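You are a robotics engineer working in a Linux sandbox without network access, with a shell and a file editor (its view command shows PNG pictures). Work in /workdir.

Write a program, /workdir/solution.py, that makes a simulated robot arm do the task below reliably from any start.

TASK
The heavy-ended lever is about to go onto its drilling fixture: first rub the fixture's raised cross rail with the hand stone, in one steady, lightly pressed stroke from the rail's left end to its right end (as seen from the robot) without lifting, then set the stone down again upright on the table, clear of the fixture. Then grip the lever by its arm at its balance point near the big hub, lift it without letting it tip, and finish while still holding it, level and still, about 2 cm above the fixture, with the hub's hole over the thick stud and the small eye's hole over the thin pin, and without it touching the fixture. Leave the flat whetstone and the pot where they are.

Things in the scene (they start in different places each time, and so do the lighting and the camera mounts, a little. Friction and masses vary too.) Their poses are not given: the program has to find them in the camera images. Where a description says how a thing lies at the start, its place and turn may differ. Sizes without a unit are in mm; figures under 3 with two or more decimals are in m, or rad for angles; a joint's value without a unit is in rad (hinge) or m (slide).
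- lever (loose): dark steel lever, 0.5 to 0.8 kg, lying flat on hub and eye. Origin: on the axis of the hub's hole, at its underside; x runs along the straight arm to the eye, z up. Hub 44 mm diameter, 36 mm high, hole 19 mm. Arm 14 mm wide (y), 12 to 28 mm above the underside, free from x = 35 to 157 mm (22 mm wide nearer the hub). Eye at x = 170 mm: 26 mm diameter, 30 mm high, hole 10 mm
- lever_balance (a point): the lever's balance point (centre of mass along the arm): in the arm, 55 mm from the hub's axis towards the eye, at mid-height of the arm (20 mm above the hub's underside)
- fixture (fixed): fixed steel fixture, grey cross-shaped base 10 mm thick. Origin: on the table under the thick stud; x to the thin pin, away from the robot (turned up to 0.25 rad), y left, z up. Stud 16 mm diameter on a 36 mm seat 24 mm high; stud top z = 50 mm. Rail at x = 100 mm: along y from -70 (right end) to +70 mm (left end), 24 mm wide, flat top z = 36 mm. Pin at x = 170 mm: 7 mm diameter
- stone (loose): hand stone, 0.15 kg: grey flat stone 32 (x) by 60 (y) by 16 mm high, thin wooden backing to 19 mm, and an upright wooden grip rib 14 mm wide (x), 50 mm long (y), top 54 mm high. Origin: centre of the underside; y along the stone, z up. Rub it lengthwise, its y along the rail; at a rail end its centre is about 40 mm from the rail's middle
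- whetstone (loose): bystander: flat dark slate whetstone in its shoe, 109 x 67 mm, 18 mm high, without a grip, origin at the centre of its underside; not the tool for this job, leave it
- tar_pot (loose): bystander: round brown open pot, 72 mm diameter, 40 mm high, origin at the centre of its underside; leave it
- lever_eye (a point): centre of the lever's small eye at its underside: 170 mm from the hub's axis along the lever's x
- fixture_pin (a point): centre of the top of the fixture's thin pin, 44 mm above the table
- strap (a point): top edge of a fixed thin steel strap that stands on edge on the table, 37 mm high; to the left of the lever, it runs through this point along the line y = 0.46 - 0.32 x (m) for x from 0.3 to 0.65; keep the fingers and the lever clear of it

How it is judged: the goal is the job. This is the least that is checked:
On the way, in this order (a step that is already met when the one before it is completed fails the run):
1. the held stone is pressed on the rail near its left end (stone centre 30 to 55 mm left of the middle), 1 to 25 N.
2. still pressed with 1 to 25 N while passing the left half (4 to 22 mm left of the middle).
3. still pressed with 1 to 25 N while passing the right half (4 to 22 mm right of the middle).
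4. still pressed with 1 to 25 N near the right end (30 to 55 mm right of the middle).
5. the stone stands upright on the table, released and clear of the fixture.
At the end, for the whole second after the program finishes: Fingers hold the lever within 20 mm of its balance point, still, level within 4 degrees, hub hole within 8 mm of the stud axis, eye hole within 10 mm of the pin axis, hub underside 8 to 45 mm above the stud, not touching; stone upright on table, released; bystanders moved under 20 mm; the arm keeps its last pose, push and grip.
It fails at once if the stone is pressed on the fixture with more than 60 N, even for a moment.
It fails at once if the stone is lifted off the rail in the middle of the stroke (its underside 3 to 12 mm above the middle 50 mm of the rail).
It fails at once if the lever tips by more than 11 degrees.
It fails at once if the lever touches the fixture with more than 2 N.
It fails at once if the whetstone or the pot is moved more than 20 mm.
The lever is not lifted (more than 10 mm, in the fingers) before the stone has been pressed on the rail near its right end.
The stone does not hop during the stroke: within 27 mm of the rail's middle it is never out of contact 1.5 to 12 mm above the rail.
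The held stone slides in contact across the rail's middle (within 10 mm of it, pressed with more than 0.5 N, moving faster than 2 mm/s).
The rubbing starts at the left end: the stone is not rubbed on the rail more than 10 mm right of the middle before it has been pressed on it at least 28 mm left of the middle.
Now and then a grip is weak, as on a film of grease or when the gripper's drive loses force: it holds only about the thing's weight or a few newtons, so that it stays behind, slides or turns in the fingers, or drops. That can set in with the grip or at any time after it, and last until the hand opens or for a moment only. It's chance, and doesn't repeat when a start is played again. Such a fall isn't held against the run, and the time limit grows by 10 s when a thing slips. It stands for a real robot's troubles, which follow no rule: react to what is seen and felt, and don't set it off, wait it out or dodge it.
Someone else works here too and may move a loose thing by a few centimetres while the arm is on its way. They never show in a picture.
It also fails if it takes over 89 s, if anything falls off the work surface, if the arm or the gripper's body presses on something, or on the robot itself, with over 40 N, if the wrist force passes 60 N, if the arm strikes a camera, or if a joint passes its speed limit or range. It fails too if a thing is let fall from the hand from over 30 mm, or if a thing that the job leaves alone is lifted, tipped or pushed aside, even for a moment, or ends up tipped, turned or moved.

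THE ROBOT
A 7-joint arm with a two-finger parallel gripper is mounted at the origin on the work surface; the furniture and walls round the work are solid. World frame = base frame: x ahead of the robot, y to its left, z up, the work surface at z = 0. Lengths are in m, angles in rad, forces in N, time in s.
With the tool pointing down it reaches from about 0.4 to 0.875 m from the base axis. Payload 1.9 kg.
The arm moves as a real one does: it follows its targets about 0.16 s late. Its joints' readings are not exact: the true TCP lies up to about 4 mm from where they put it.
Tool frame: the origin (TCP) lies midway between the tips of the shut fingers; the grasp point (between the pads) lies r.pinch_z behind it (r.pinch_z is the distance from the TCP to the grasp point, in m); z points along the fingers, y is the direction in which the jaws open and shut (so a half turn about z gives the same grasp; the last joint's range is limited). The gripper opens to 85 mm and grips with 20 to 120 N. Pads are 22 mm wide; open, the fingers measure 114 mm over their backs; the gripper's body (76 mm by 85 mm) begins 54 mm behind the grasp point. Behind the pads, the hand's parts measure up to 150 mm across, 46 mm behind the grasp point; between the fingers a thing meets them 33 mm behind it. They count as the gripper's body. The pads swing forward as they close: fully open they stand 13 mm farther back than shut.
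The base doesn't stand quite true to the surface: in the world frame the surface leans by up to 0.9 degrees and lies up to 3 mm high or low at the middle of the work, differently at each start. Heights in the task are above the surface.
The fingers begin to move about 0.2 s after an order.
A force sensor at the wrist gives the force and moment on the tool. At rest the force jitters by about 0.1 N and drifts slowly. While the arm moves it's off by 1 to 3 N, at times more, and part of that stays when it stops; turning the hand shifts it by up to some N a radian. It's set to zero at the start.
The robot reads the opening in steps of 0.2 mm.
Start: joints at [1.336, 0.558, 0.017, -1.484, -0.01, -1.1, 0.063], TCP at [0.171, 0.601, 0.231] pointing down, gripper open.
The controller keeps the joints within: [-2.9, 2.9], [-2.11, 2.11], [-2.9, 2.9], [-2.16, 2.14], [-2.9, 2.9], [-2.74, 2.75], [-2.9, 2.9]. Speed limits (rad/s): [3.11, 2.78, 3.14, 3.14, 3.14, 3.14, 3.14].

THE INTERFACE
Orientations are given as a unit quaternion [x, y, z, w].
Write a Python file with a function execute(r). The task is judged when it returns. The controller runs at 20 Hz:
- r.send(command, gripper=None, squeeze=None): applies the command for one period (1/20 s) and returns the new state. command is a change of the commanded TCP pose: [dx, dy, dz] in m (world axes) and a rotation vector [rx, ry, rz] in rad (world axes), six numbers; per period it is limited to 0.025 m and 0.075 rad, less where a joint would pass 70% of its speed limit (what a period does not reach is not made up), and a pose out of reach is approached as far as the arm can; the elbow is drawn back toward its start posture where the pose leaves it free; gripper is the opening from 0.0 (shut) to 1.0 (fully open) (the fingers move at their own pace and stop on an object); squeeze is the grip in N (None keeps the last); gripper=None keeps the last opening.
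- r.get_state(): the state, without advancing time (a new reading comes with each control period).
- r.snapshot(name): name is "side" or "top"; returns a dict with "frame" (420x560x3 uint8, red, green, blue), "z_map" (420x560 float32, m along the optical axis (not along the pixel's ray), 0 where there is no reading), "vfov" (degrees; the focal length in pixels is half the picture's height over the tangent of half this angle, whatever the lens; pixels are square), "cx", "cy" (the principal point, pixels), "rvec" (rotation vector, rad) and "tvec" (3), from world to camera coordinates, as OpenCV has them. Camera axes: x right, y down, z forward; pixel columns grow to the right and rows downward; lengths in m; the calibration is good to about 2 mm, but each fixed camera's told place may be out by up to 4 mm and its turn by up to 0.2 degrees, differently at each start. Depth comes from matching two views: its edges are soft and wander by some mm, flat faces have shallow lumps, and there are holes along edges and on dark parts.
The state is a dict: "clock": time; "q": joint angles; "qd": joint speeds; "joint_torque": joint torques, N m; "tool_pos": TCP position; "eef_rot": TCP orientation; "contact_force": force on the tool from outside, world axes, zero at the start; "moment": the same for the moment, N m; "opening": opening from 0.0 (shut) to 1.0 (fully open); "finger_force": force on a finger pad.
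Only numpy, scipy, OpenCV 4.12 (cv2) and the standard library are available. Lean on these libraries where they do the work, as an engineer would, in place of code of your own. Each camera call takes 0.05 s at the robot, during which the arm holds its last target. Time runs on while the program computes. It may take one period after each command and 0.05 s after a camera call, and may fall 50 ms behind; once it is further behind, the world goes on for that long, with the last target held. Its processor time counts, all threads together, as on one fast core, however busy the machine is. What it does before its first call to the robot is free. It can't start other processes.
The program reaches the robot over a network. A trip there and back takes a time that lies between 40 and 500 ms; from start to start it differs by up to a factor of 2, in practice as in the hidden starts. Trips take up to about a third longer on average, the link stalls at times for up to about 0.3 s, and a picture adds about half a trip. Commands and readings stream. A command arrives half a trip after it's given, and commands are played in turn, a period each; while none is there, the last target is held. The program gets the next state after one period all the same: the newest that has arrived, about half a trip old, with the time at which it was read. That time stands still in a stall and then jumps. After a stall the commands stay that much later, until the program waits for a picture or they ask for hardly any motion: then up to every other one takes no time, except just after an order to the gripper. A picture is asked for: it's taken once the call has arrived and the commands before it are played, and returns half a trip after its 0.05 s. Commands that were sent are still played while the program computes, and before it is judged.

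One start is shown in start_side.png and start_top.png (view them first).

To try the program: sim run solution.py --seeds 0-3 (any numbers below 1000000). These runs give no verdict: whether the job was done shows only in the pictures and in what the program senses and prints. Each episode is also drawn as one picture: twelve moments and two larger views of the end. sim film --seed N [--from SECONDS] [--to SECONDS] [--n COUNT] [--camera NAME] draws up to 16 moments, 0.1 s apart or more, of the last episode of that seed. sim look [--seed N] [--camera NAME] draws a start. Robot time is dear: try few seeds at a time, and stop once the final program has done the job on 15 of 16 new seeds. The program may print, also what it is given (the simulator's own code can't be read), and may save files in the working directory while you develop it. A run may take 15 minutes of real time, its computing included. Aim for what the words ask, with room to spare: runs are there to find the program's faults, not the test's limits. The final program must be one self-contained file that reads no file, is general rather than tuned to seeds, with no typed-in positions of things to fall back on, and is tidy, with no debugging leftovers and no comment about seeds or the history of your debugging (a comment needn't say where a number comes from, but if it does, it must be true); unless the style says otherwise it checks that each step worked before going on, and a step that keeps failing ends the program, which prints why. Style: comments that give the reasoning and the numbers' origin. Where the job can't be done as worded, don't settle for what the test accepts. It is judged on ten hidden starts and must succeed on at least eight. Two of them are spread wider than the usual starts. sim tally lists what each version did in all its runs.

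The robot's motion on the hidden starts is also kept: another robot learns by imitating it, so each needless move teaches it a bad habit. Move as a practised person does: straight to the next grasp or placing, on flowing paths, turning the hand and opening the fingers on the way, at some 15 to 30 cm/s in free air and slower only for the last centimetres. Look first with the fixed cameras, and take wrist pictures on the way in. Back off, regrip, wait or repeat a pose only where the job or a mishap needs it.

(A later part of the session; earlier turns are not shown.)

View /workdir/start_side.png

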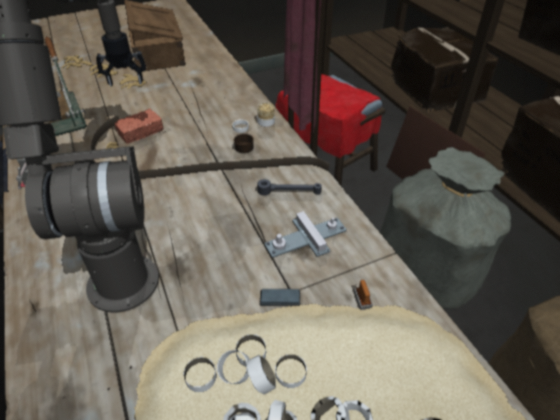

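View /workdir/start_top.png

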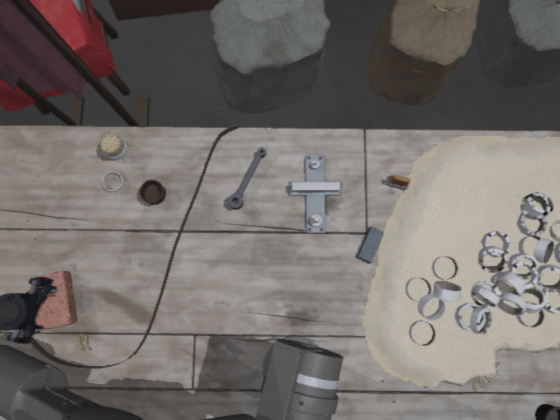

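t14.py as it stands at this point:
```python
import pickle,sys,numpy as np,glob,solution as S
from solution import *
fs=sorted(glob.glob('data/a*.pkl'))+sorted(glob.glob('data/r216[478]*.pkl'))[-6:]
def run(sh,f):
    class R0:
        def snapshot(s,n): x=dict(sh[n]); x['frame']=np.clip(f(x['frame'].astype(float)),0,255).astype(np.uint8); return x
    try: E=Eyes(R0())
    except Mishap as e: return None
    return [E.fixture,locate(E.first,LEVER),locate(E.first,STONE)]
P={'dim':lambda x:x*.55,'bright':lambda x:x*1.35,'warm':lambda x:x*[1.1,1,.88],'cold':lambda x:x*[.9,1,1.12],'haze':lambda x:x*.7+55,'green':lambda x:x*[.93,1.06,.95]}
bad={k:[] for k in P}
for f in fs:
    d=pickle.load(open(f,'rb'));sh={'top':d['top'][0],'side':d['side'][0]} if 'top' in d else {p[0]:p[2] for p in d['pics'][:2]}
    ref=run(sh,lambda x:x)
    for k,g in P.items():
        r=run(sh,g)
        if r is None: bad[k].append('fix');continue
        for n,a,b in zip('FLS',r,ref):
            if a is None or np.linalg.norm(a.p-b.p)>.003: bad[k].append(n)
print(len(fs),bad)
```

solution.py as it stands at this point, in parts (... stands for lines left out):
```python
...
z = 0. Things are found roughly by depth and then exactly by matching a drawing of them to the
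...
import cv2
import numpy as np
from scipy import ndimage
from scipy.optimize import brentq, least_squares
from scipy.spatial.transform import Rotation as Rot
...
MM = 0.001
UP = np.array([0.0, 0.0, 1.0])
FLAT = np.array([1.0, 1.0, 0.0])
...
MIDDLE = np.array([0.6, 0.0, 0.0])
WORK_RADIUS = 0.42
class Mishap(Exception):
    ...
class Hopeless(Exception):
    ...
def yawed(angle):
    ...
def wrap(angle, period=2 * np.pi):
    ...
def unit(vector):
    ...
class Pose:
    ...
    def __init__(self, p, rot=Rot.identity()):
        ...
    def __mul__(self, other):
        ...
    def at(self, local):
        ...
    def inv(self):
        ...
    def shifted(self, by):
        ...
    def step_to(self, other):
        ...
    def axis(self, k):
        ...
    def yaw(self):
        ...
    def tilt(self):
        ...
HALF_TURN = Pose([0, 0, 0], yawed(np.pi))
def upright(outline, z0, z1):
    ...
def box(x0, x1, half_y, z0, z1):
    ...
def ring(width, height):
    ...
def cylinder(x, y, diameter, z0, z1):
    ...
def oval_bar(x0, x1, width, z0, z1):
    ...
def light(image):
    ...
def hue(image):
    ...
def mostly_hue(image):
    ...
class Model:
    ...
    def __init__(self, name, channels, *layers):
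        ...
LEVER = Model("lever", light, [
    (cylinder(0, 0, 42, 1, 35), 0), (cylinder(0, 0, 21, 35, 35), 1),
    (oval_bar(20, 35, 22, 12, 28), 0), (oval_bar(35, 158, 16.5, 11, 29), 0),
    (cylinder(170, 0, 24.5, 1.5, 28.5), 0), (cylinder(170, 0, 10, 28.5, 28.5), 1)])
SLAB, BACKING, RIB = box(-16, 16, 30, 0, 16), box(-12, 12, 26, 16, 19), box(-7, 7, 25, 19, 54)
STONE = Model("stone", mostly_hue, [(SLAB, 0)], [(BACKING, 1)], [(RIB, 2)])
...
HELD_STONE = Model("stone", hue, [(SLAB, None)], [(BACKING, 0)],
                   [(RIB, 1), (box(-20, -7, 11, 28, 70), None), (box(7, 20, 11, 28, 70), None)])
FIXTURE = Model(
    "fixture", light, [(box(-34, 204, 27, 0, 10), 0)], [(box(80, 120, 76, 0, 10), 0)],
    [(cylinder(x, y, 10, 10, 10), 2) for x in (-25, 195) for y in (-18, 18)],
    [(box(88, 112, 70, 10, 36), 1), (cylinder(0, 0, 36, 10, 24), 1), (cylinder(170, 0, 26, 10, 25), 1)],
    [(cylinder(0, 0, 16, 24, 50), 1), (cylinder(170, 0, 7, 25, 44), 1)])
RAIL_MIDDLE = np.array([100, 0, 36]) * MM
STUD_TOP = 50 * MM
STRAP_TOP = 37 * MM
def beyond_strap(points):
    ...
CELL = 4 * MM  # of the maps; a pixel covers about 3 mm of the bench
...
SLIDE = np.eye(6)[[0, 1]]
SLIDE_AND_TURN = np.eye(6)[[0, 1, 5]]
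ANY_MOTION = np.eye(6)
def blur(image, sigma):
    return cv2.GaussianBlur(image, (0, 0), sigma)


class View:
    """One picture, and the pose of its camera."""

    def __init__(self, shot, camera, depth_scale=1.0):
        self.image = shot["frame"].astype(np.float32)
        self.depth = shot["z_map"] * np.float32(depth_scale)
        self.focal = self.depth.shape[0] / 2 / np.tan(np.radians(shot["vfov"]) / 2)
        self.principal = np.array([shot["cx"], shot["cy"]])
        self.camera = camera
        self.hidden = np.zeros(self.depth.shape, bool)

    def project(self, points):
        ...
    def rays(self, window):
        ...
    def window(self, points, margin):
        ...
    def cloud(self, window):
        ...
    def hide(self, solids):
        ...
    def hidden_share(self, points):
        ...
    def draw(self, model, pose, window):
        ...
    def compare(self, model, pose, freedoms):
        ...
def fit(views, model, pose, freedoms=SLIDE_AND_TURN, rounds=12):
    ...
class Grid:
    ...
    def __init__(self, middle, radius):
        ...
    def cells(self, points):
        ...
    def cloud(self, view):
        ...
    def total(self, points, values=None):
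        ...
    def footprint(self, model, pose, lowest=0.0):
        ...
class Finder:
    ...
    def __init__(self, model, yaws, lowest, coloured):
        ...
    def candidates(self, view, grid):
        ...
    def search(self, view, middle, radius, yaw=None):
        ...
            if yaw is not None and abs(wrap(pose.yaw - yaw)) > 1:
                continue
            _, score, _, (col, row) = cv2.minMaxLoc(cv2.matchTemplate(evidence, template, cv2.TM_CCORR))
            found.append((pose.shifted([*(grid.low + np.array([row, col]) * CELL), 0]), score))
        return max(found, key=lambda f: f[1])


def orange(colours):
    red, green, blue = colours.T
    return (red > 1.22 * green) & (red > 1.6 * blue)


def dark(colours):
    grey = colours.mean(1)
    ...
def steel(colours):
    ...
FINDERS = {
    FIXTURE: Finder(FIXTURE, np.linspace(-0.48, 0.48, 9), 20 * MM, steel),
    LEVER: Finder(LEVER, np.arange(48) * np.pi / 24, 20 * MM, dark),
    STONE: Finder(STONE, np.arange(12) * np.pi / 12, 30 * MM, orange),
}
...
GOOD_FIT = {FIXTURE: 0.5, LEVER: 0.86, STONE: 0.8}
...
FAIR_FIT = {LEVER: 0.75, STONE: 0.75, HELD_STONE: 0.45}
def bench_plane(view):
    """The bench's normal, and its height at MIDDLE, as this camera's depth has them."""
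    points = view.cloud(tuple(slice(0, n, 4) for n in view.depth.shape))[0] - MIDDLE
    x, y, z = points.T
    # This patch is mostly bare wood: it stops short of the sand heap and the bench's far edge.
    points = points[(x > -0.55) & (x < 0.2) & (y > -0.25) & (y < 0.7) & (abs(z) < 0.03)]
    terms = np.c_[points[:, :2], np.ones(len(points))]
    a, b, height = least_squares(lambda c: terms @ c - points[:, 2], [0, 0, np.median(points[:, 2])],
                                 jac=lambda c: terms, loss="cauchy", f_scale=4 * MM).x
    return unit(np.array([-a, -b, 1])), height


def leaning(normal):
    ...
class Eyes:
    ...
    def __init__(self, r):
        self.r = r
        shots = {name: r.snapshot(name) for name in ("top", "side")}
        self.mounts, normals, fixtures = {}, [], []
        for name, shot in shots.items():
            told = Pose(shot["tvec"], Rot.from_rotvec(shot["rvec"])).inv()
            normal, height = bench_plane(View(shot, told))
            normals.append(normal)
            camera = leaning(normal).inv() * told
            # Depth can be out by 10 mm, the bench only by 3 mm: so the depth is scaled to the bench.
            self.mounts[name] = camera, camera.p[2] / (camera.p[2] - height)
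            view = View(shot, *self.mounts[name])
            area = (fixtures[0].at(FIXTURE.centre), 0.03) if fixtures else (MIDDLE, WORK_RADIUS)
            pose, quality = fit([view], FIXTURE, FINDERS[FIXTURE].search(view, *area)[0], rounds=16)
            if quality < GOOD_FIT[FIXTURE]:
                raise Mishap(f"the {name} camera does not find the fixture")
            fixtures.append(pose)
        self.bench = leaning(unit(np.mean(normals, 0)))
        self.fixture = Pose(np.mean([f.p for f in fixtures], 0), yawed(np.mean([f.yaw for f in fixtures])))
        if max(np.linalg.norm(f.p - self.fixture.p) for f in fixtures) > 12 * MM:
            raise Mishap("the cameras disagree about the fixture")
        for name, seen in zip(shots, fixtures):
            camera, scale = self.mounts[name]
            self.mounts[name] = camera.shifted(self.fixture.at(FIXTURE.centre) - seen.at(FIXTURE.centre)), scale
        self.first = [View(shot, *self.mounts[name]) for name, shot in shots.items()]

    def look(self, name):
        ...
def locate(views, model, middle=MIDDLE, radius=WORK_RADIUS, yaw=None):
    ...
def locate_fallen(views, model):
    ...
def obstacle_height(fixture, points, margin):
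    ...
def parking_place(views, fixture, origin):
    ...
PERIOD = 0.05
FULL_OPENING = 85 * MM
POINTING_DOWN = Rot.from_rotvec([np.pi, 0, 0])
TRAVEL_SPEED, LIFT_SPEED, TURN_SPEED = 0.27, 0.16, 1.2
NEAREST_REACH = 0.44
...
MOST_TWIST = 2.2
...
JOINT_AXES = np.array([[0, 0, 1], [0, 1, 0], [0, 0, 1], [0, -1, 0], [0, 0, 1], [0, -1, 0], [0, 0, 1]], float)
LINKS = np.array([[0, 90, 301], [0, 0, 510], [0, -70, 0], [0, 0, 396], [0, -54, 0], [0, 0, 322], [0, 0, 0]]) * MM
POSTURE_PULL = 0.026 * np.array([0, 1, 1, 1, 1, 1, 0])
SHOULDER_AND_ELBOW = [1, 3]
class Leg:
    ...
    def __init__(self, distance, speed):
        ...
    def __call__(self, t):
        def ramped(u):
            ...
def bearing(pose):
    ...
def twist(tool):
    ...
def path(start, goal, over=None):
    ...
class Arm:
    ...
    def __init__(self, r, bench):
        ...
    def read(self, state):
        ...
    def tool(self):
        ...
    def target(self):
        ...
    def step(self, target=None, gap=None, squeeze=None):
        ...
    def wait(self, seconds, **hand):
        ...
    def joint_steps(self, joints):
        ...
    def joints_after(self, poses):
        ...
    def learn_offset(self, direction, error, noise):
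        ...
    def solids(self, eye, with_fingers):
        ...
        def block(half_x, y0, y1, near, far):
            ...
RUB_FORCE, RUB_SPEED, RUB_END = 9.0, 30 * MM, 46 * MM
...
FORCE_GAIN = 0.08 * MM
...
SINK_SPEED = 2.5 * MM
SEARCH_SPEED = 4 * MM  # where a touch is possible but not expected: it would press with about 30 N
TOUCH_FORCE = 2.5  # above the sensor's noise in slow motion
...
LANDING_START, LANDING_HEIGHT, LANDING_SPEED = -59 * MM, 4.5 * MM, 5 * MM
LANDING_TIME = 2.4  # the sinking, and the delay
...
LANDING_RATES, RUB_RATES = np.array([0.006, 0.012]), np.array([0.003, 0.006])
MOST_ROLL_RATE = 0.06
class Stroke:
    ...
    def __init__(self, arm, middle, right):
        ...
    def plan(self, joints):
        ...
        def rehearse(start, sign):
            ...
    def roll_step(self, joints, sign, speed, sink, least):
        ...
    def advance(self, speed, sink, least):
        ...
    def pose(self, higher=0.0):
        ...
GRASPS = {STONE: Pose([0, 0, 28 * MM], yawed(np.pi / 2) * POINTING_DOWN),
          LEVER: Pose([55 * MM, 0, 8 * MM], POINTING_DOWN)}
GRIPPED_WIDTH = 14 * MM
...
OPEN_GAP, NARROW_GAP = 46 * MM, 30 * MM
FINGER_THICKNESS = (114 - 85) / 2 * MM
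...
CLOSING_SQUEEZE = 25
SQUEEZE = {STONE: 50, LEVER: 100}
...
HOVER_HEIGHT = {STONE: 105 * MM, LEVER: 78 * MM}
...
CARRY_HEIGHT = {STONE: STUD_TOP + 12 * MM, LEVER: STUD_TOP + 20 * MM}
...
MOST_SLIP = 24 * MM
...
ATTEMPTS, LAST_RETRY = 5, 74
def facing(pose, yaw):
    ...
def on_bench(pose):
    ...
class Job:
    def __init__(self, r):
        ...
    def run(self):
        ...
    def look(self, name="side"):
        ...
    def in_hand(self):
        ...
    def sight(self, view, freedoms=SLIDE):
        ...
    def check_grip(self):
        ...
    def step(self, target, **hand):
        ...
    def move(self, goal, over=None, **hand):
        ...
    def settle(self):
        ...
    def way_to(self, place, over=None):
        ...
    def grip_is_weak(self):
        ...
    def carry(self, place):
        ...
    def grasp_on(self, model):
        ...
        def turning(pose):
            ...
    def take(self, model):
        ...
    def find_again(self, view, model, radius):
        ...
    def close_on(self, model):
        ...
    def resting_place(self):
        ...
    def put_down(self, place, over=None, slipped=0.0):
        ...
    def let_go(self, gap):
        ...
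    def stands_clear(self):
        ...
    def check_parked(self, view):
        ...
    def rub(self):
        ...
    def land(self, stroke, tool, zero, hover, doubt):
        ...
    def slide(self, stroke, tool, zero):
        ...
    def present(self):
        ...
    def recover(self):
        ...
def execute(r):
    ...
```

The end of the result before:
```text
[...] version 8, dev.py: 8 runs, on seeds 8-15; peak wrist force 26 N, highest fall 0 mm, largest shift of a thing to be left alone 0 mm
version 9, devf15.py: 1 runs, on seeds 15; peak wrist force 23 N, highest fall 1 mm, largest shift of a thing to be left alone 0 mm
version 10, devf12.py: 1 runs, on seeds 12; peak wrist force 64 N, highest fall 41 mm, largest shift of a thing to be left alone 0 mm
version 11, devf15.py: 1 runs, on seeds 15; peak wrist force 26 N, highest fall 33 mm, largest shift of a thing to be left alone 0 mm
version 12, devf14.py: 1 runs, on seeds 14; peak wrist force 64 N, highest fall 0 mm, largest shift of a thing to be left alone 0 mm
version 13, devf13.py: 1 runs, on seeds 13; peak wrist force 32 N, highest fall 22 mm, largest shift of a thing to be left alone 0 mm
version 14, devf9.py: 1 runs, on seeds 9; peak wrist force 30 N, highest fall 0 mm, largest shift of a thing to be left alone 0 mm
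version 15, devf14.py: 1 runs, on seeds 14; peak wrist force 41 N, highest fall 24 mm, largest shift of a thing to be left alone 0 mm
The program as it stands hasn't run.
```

```bash
cd /workdir && cat -n solution.py | sed -n 728,745p; cat -n solution.py | sed -n '1000,$p'; cat devtail.py
```

View /workdir/start_top.png

```text
   728	                    rolls[k] += periods * roll
   729	            return rolls
   730	
   731	        choices = []
   732	        for sign in (1, -1):
   733	            start = brentq(lambda roll: roll + rehearse(roll, sign) @ [1, 0.5], 0, -0.3 * sign, xtol=0.005)
   734	            # Roll before the touch matters only as far as the touch's time is uncertain.
   735	            choices.append((abs(rehearse(start, sign) @ [0.25, 1]), sign, start))
   736	        _, self.sign, self.roll = min(choices)
   737	
   738	    def roll_step(self, joints, sign, speed, sink, least):
   739	        """A period's roll that keeps shoulder and elbow turning, and all the joints' steps."""
   740	        inverse, drift = self.arm.joint_steps(joints)
   741	        plain = inverse[:, :3] @ (self.right * speed - UP * sink) * PERIOD + drift
   742	        per_roll = inverse[:, 3:] @ -self.right
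   743	        short = least * PERIOD - sign * plain[SHOULDER_AND_ELBOW]
   744	        # Near the base the roll hardly turns the shoulder, so what is asked of it is bounded.
   745	        needed = max(short / np.maximum(per_roll[SHOULDER_AND_ELBOW], 0.1))
  1000	        self.arm.wait(0.25)
  1001	
  1002	    def stands_clear(self):
  1003	        pose = self.poses[STONE]
  1004	        rim = pose.at([[x * MM, y * MM, 0] for x in (-16, 16) for y in (-30, 0, 30)])
  1005	        return on_bench(pose) and obstacle_height(self.fixture, rim, 10 * MM) == 0
  1006	
  1007	    def check_parked(self, view):
  1008	        if not (self.find_again(view, STONE, 0.05) and self.stands_clear()):
  1009	            self.at_work, self.parked = STONE, False
  1010	            raise Mishap("the stone is not seen to stand clear of the fixture")
  1011	
  1012	    # -- the stroke
  1013	
  1014	    def rub(self):
  1015	        arm = self.arm
  1016	        middle = facing(self.fixture * Pose(RAIL_MIDDLE), (arm.target * self.in_hand()).yaw)
  1017	        stroke = Stroke(arm, middle, -self.fixture.axis(1))
  1018	        hover = CARRY_HEIGHT[STONE] - RAIL_MIDDLE[2] - stroke.z
  1019	        stroke.plan(arm.joints_after(path(arm.target, *self.way_to(stroke.pose(hover)))))
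  1020	        print("plan", stroke.sign, round(stroke.roll, 3))  # DEV
  1021	        self.carry(stroke.pose(hover))
  1022	        arm.wait(0.15)
  1023	        view = self.look()
  1024	        self.views = [self.views[0], view]
  1025	        _, error, sunk = self.sight(view)
  1026	        if sunk > 9 * MM:
  1027	            raise Mishap("the stone has slipped in the fingers")
  1028	        arm.learn_offset(arm.tool.axis(1), error, 2.5 * MM)
  1029	        # Along the rail the picture is good only to 3 or 4 mm, so it counts half.
  1030	        stroke.middle = middle.shifted(-stroke.right * (error @ stroke.right) / 2)
  1031	        tool, zero = self.in_hand().inv(), arm.push
  1032	        self.land(stroke, tool, zero, hover, max(sunk + MM, 0))
  1033	        forces = self.slide(stroke, tool, zero)
  1034	        print("stroke", np.round([min(forces), max(forces), np.mean(forces)], 1), round(stroke.z / MM, 1), round(stroke.roll, 3))  # DEV
  1035	        self.rubbed = np.mean((forces >= 1) & (forces <= 25)) > 0.9
  1036	        if forces[-8:].mean() < 0.6 * RUB_FORCE or self.grip_is_weak():
  1037	            # The fingers yield instead of pressing, and the stone may have trailed in them.
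  1038	            # A fresh grip is safest here, where it rests on the rail.
  1039	            print("The grip on the stone is weak: gripping it anew.")
  1040	            seen, later, _ = self.sight(self.look())
  1041	            self.rubbed &= (error - later) @ stroke.right < 10 * MM
  1042	            self.poses[STONE] = middle.shifted((seen.p - middle.p) * FLAT)
  1043	            self.let_go(NARROW_GAP)
  1044	            arm.wait(0.2)
  1045	            self.move(self.poses[STONE] * GRASPS[STONE])
  1046	            self.close_on(STONE)
  1047	        if not self.rubbed:
  1048	            raise Mishap("the stroke was not steady from end to end")
  1049	
  1050	    def land(self, stroke, tool, zero, hover, doubt):
  1051	        """Glide down onto the rail's left end. The stone may hang `doubt` lower than is thought."""
  1052	        arm = self.arm
  1053	        aside = arm.target.p - (stroke.pose(hover) * tool).p
  1054	        leg = Leg(hover - doubt, 0.07)
  1055	        for t in np.arange(1, leg.duration / PERIOD + 1) * PERIOD:
  1056	            stroke.s += LANDING_SPEED * PERIOD
  1057	            self.step((stroke.pose(doubt) * tool).shifted((aside + UP * (hover - doubt)) * (1 - leg(t))))
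  1058	        while arm.push - zero < TOUCH_FORCE:
  1059	            if stroke.z < -8 * MM:
  1060	                raise Mishap("the stone does not meet the rail")
  1061	            # While the link stalls nothing is known, so the stone goes no lower.
  1062	            if arm.fresh and doubt > 0:
  1063	                doubt = max(doubt - SEARCH_SPEED * PERIOD, 0)
  1064	            elif arm.fresh:
  1065	                stroke.advance(LANDING_SPEED * (stroke.s < -40 * MM), SINK_SPEED, LANDING_RATES)
  1066	                stroke.z -= SINK_SPEED * PERIOD
  1067	            self.step(stroke.pose(doubt) * tool)
  1068	        print("landed", round(stroke.s / MM, 1), round(stroke.z / MM, 1), round(stroke.roll, 3))  # DEV
  1069	        if stroke.z + doubt > 2.5 * MM:
  1070	            raise Mishap("the stone meets the rail early: it has slipped in the fingers")
  1071	
  1072	    def slide(self, stroke, tool, zero):
  1073	        """The stroke itself. Returns the forces that were felt from 35 mm left of the middle on."""
  1074	        arm, speed, forces = self.arm, LANDING_SPEED, []
  1075	        while stroke.s < RUB_END:
  1076	            # It gathers speed at 4 cm/s2 and loses it at 6 cm/s2.
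  1077	            speed = min(speed + 0.04 * PERIOD, RUB_SPEED, np.sqrt(2 * 0.06 * (RUB_END - stroke.s)) + 2 * MM)
  1078	            stroke.advance(speed, 0, RUB_RATES)
  1079	            if arm.fresh:
  1080	                stroke.z += (arm.push - zero - RUB_FORCE) * FORCE_GAIN * PERIOD
  1081	                if ((arm.tool * tool.inv()).p - stroke.middle.p) @ stroke.right > -35 * MM:
  1082	                    forces.append(arm.push - zero)
  1083	            self.step(stroke.pose() * tool)
  1084	        return np.array(forces)
  1085	
  1086	    # -- the lever
  1087	
  1088	    def present(self):
  1089	        """Hold the lever over the stud and the pin, and see that it is there."""
  1090	        arm = self.arm
  1091	        place = self.fixture.shifted(UP * CARRY_HEIGHT[LEVER])
  1092	        self.carry(place)
  1093	        for _ in range(4):
  1094	            self.settle()
  1095	            # The jaws fix the lever's turn and roll; it can only pitch or slide in them.
  1096	            view = self.look()
  1097	            seen, _, sunk = self.sight(view, np.vstack([SLIDE, [0, 0, 0, *place.axis(1)]]))
  1098	            if sunk > 7 * MM or seen.tilt > np.radians(2.5):
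  1099	                raise Mishap("the lever has slipped in the fingers")
  1100	            if self.grip_is_weak():
  1101	                raise Mishap("the grip on the lever is weak")
  1102	            # Seen a little near, it may lie nearer or have sunk: halfway is good enough for both.
  1103	            ray = seen.p - view.camera.p
  1104	            hub = seen.p - ray / ray[2] * max(sunk, 0) / 2
  1105	            # The arm may still be creeping toward its target: what counts is where that leads.
  1106	            miss = (hub + arm.target.p - arm.tool.p - place.p) * FLAT
  1107	            if np.linalg.norm(miss) < 3 * MM:
  1108	                return
  1109	            self.move(arm.target.shifted(-miss))
  1110	        raise Mishap("the lever does not come to rest over the stud")
  1111	
  1112	    # -- mishaps
  1113	
  1114	    def recover(self):
  1115	        """Get the hand free and find the thing again, so that it can be gripped anew."""
  1116	        arm, model = self.arm, self.at_work
  1117	        if self.held:
  1118	            # Still near where it stood, it goes straight back. If not, it must clear the fixture
  1119	            # even if it hangs low.
  1120	            pose = arm.target * self.in_hand()
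  1121	            if np.linalg.norm((pose.p - self.homes[model].p) * FLAT) < 0.04:
  1122	                self.put_down(self.homes[model], 0, min(pose.p[2], MOST_SLIP))
  1123	            else:
  1124	                self.put_down(self.resting_place(), CARRY_HEIGHT[model] + MOST_SLIP, MOST_SLIP)
  1125	            return
  1126	        arm.wait(0.3, gap=NARROW_GAP)
  1127	        self.move(arm.target.shifted(UP * max(HOVER_HEIGHT[model] - arm.target.p[2], 0)))
  1128	        # Mostly it has just stayed behind. If not, the arm swings aside to free the top camera's view.
  1129	        if not (on_bench(self.poses[model]) and self.find_again(self.look(), model, 8 * MM)):
  1130	            swing = Pose([0, 0, 0], yawed(max(bearing(arm.target), bearing(self.poses[model])) + 0.5))
  1131	            self.move(swing * Pose([0.55, 0, 0.16], yawed(twist(arm.target)) * POINTING_DOWN), 0.16)
  1132	            arm.wait(0.2)
  1133	            self.views = [self.look("top"), self.look("side")]
  1134	            pose = locate_fallen(self.views, model)
  1135	            if pose is None:
  1136	                raise Hopeless(f"the {model.name} is not to be seen")
  1137	            print("fallen", np.round(self.fixture.inv().at(pose.p) / MM), round(pose.yaw, 2), round(pose.tilt, 2))  # DEV
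  1138	            if pose.tilt > 0.6:
  1139	                raise Hopeless(f"the {model.name} has fallen over, and cannot be gripped from above")
  1140	            self.poses[model] = pose
  1141	        if model is STONE:
  1142	            self.parked = self.rubbed and self.stands_clear()
  1143	
  1144	
  1145	def execute(r):
  1146	    try:
  1147	        job = Job(r)
  1148	        for attempt in range(1, ATTEMPTS + 1):
  1149	            try:
  1150	                if attempt > 1:
  1151	                    job.recover()
  1152	                job.run()
  1153	                print("Done: the lever is held over the fixture.")
  1154	                return
  1155	            except Mishap as mishap:
  1156	                if attempt == ATTEMPTS or job.arm.clock > LAST_RETRY:
  1157	                    raise
  1158	                print(f"Trying again: {mishap}.")
  1159	    except (Mishap, Hopeless) as reason:
  1160	        print(f"Stopped: {reason}.")

import pickle as _p, time as _t
class _Rec:
    def __init__(s,r): s.r=r; s.log=[]; s.pics=[]; s.pinch_z=r.pinch_z
    def get_state(s): return s.r.get_state()
    def send(s,c,gripper=None,squeeze=None):
        st=s.r.send(c,gripper=gripper,squeeze=squeeze); s.log.append((np.array(c),gripper,squeeze,st)); return st
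    def snapshot(s,n):
        x=s.r.snapshot(n); s.pics.append((n,len(s.log),x,s.r.get_state())); return x
_ex=execute
def execute(r):
    rec=_Rec(r); s0=r.get_state()
    try: _ex(rec)
    finally:
        name='r%d'%(_t.time()*1000%1e9); print(name,'end %.1f'%r.get_state()['clock'])
        _p.dump(dict(log=rec.log,pics=rec.pics,s0=s0),open('/workdir/data/%s.pkl'%name,'wb'))
```

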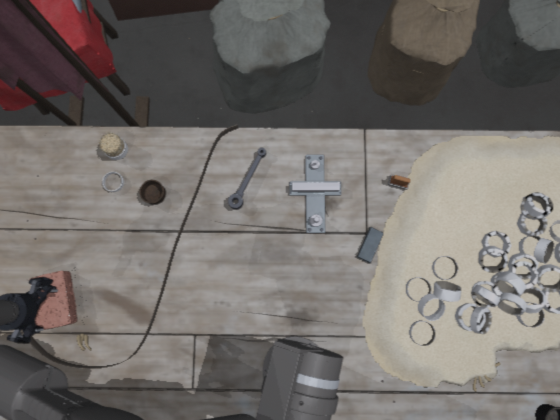

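```bash
cd /workdir && export OMP_NUM_THREADS=1 OPENBLAS_NUM_THREADS=1 && cat > t15.py <<'E'
import pickle,sys,numpy as np,glob
from solution import *
fs=sorted(glob.glob('data/a*.pkl'))+sorted(glob.glob('data/r216[478]*.pkl'))[-6:]
for f in fs:
    d=pickle.load(open(f,'rb'));sh={'top':d['top'][0],'side':d['side'][0]} if 'top' in d else {p[0]:p[2] for p in d['pics'][:2]}
    out=[]
    for n,shot in sh.items():
        v=View(shot,Pose(shot["tvec"], Rot.from_rotvec(shot["rvec"])).inv())
        p,c=v.cloud(tuple(slice(0, n, 4) for n in v.depth.shape)); x,y,z=(p-MIDDLE).T
        k=(x > -0.55) & (x < 0.2) & (y > -0.25) & (y < 0.7) & (abs(z) < 0.03)
        m=np.median(c[k],0); out.append((m,np.round(m/m[1],3)))
    print(f,*[x for o in out for x in o])
E
timeout 200 python3 t15.py
```

```text
data/a0.pkl [163. 157. 151.] [1.038 1.    0.962] [155. 148. 135.] [1.047 1.    0.912]
data/a1.pkl [162. 156. 152.] [1.038 1.    0.974] [153.  143.5 131. ] [1.066 1.    0.913]
data/a10.pkl [165. 158. 152.] [1.044 1.    0.962] [161. 150. 133.] [1.073 1.    0.887]
data/a11.pkl [156. 150. 145.] [1.04  1.    0.967] [165. 156. 142.] [1.058 1.    0.91 ]
data/a2.pkl [156. 149. 140.] [1.047 1.    0.94 ] [160. 147. 131.] [1.088 1.    0.891]
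data/a3.pkl [165. 158. 151.] [1.044 1.    0.956] [184. 175. 161.] [1.051 1.    0.92 ]
data/a4.pkl [176. 170. 163.] [1.035 1.    0.959] [156. 147. 132.] [1.061 1.    0.898]
data/a5.pkl [154. 148. 145.] [1.041 1.    0.98 ] [158. 150. 141.] [1.053 1.    0.94 ]
data/a6.pkl [174. 166. 158.] [1.048 1.    0.952] [182.  165.5 147. ] [1.1   1.    0.888]
data/a7.pkl [149. 144. 138.] [1.035 1.    0.958] [185. 177. 162.] [1.045 1.    0.915]
data/a8.pkl [179. 169. 159.] [1.059 1.    0.941] [182. 166. 147.] [1.096 1.    0.886]
data/a9.pkl [167. 161. 155.] [1.037 1.    0.963] [186. 174. 160.] [1.069 1.    0.92 ]
data/r216744503.pkl [156. 150. 145.] [1.04  1.    0.967] [165. 156. 142.] [1.058 1.    0.91 ]
data/r216747993.pkl [179. 169. 159.] [1.059 1.    0.941] [182. 166. 147.] [1.096 1.    0.886]
data/r216798324.pkl [170. 162. 156.] [1.049 1.    0.963] [149. 137. 123.] [1.088 1.    0.898]
data/r216801390.pkl [158. 154. 148.] [1.026 1.    0.961] [177. 168. 155.] [1.054 1.    0.923]
data/r216803144.pkl [167. 162. 157.] [1.031 1.    0.969] [179. 171. 157.] [1.047 1.    0.918]
data/r216812215.pkl [175. 169. 162.] [1.036 1.    0.959] [159. 149. 134.] [1.067 1.    0.899]
```

```bash
cd /workdir && export OMP_NUM_THREADS=1 OPENBLAS_NUM_THREADS=1 && cp solution.py sol_prev.py && python3 - <<'E'
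s=open('solution.py').read()
def rep(a,b):
    global s
    assert s.count(a)==1,a
    s=s.replace(a,b)
rep('''    def __init__(self, shot, camera, depth_scale=1.0):
        self.image = shot["frame"].astype(np.float32)
''','''    def __init__(self, shot, camera, depth_scale=1.0, gains=1.0):
        self.image = shot["frame"] * np.float32(gains)
''')
rep('''    """The bench's normal, and its height at MIDDLE, as this camera's depth has them."""
    points = view.cloud(tuple(slice(0, n, 4) for n in view.depth.shape))[0] - MIDDLE
    x, y, z = points.T
    # This patch is mostly bare wood: it stops short of the sand heap and the bench's far edge.
    points = points[(x > -0.55) & (x < 0.2) & (y > -0.25) & (y < 0.7) & (abs(z) < 0.03)]
''','''    """The bench's normal, its height at MIDDLE and its colour, as this camera has them."""
    points, colours = view.cloud(tuple(slice(0, n, 4) for n in view.depth.shape))
    x, y, z = (points - MIDDLE).T
    # This patch is mostly bare wood: it stops short of the sand heap and the bench's far edge.
    wood = (x > -0.55) & (x < 0.2) & (y > -0.25) & (y < 0.7) & (abs(z) < 0.03)
    points = points[wood] - MIDDLE
''')
rep('''    return unit(np.array([-a, -b, 1])), height
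''','''    return unit(np.array([-a, -b, 1])), height, np.median(colours[wood], axis=0)
''')
rep('''            normal, height = bench_plane(View(shot, told))
''','''            normal, height, wood = bench_plane(View(shot, told))
''')
rep('''camera, camera.p[2] / (camera.p[2] - height)
''','''camera, camera.p[2] / (camera.p[2] - height), WOOD / wood
''')
rep('''            camera, scale = self.mounts[name]
            self.mounts[name] = camera.shifted(self.fixture.at(FIXTURE.centre) - seen.at(FIXTURE.centre)), scale
''','''            camera, *scales = self.mounts[name]
            self.mounts[name] = camera.shifted(self.fixture.at(FIXTURE.centre) - seen.at(FIXTURE.centre)), *scales
''')
rep('''def orange(colours):
''','''# The bench's usual colour. Pictures are scaled to it, so that the tests below hold in any light.
WOOD = np.array([165, 156, 145])


def orange(colours):
''')
open('solution.py','w').write(s)
E
sed -i 's/np.float32(gains)/np.asarray(gains, np.float32).reshape(-1)/' solution.py && python3 - <<'E'
s=open('/workdir/solution.py').read()
s=s.replace('''depth_scale=1.0, gains=1.0):
        self.image = shot["frame"] * np.asarray(gains, np.float32).reshape(-1)''','''depth_scale=1.0, gains=(1, 1, 1)):
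        self.image = shot["frame"] * np.float32(gains)''')
open('/workdir/solution.py','w').write(s)
E
grep -n "gains" solution.py; timeout 900 python3 t14.py
```

```text
197:    def __init__(self, shot, camera, depth_scale=1.0, gains=(1, 1, 1)):
198:        self.image = shot["frame"] * np.float32(gains)
344:    """Rough search: the model's outline is matched against a map of raised points of its colour."""
18 {'dim': [], 'bright': ['S'], 'warm': ['S'], 'cold': [], 'haze': [], 'green': []}
```

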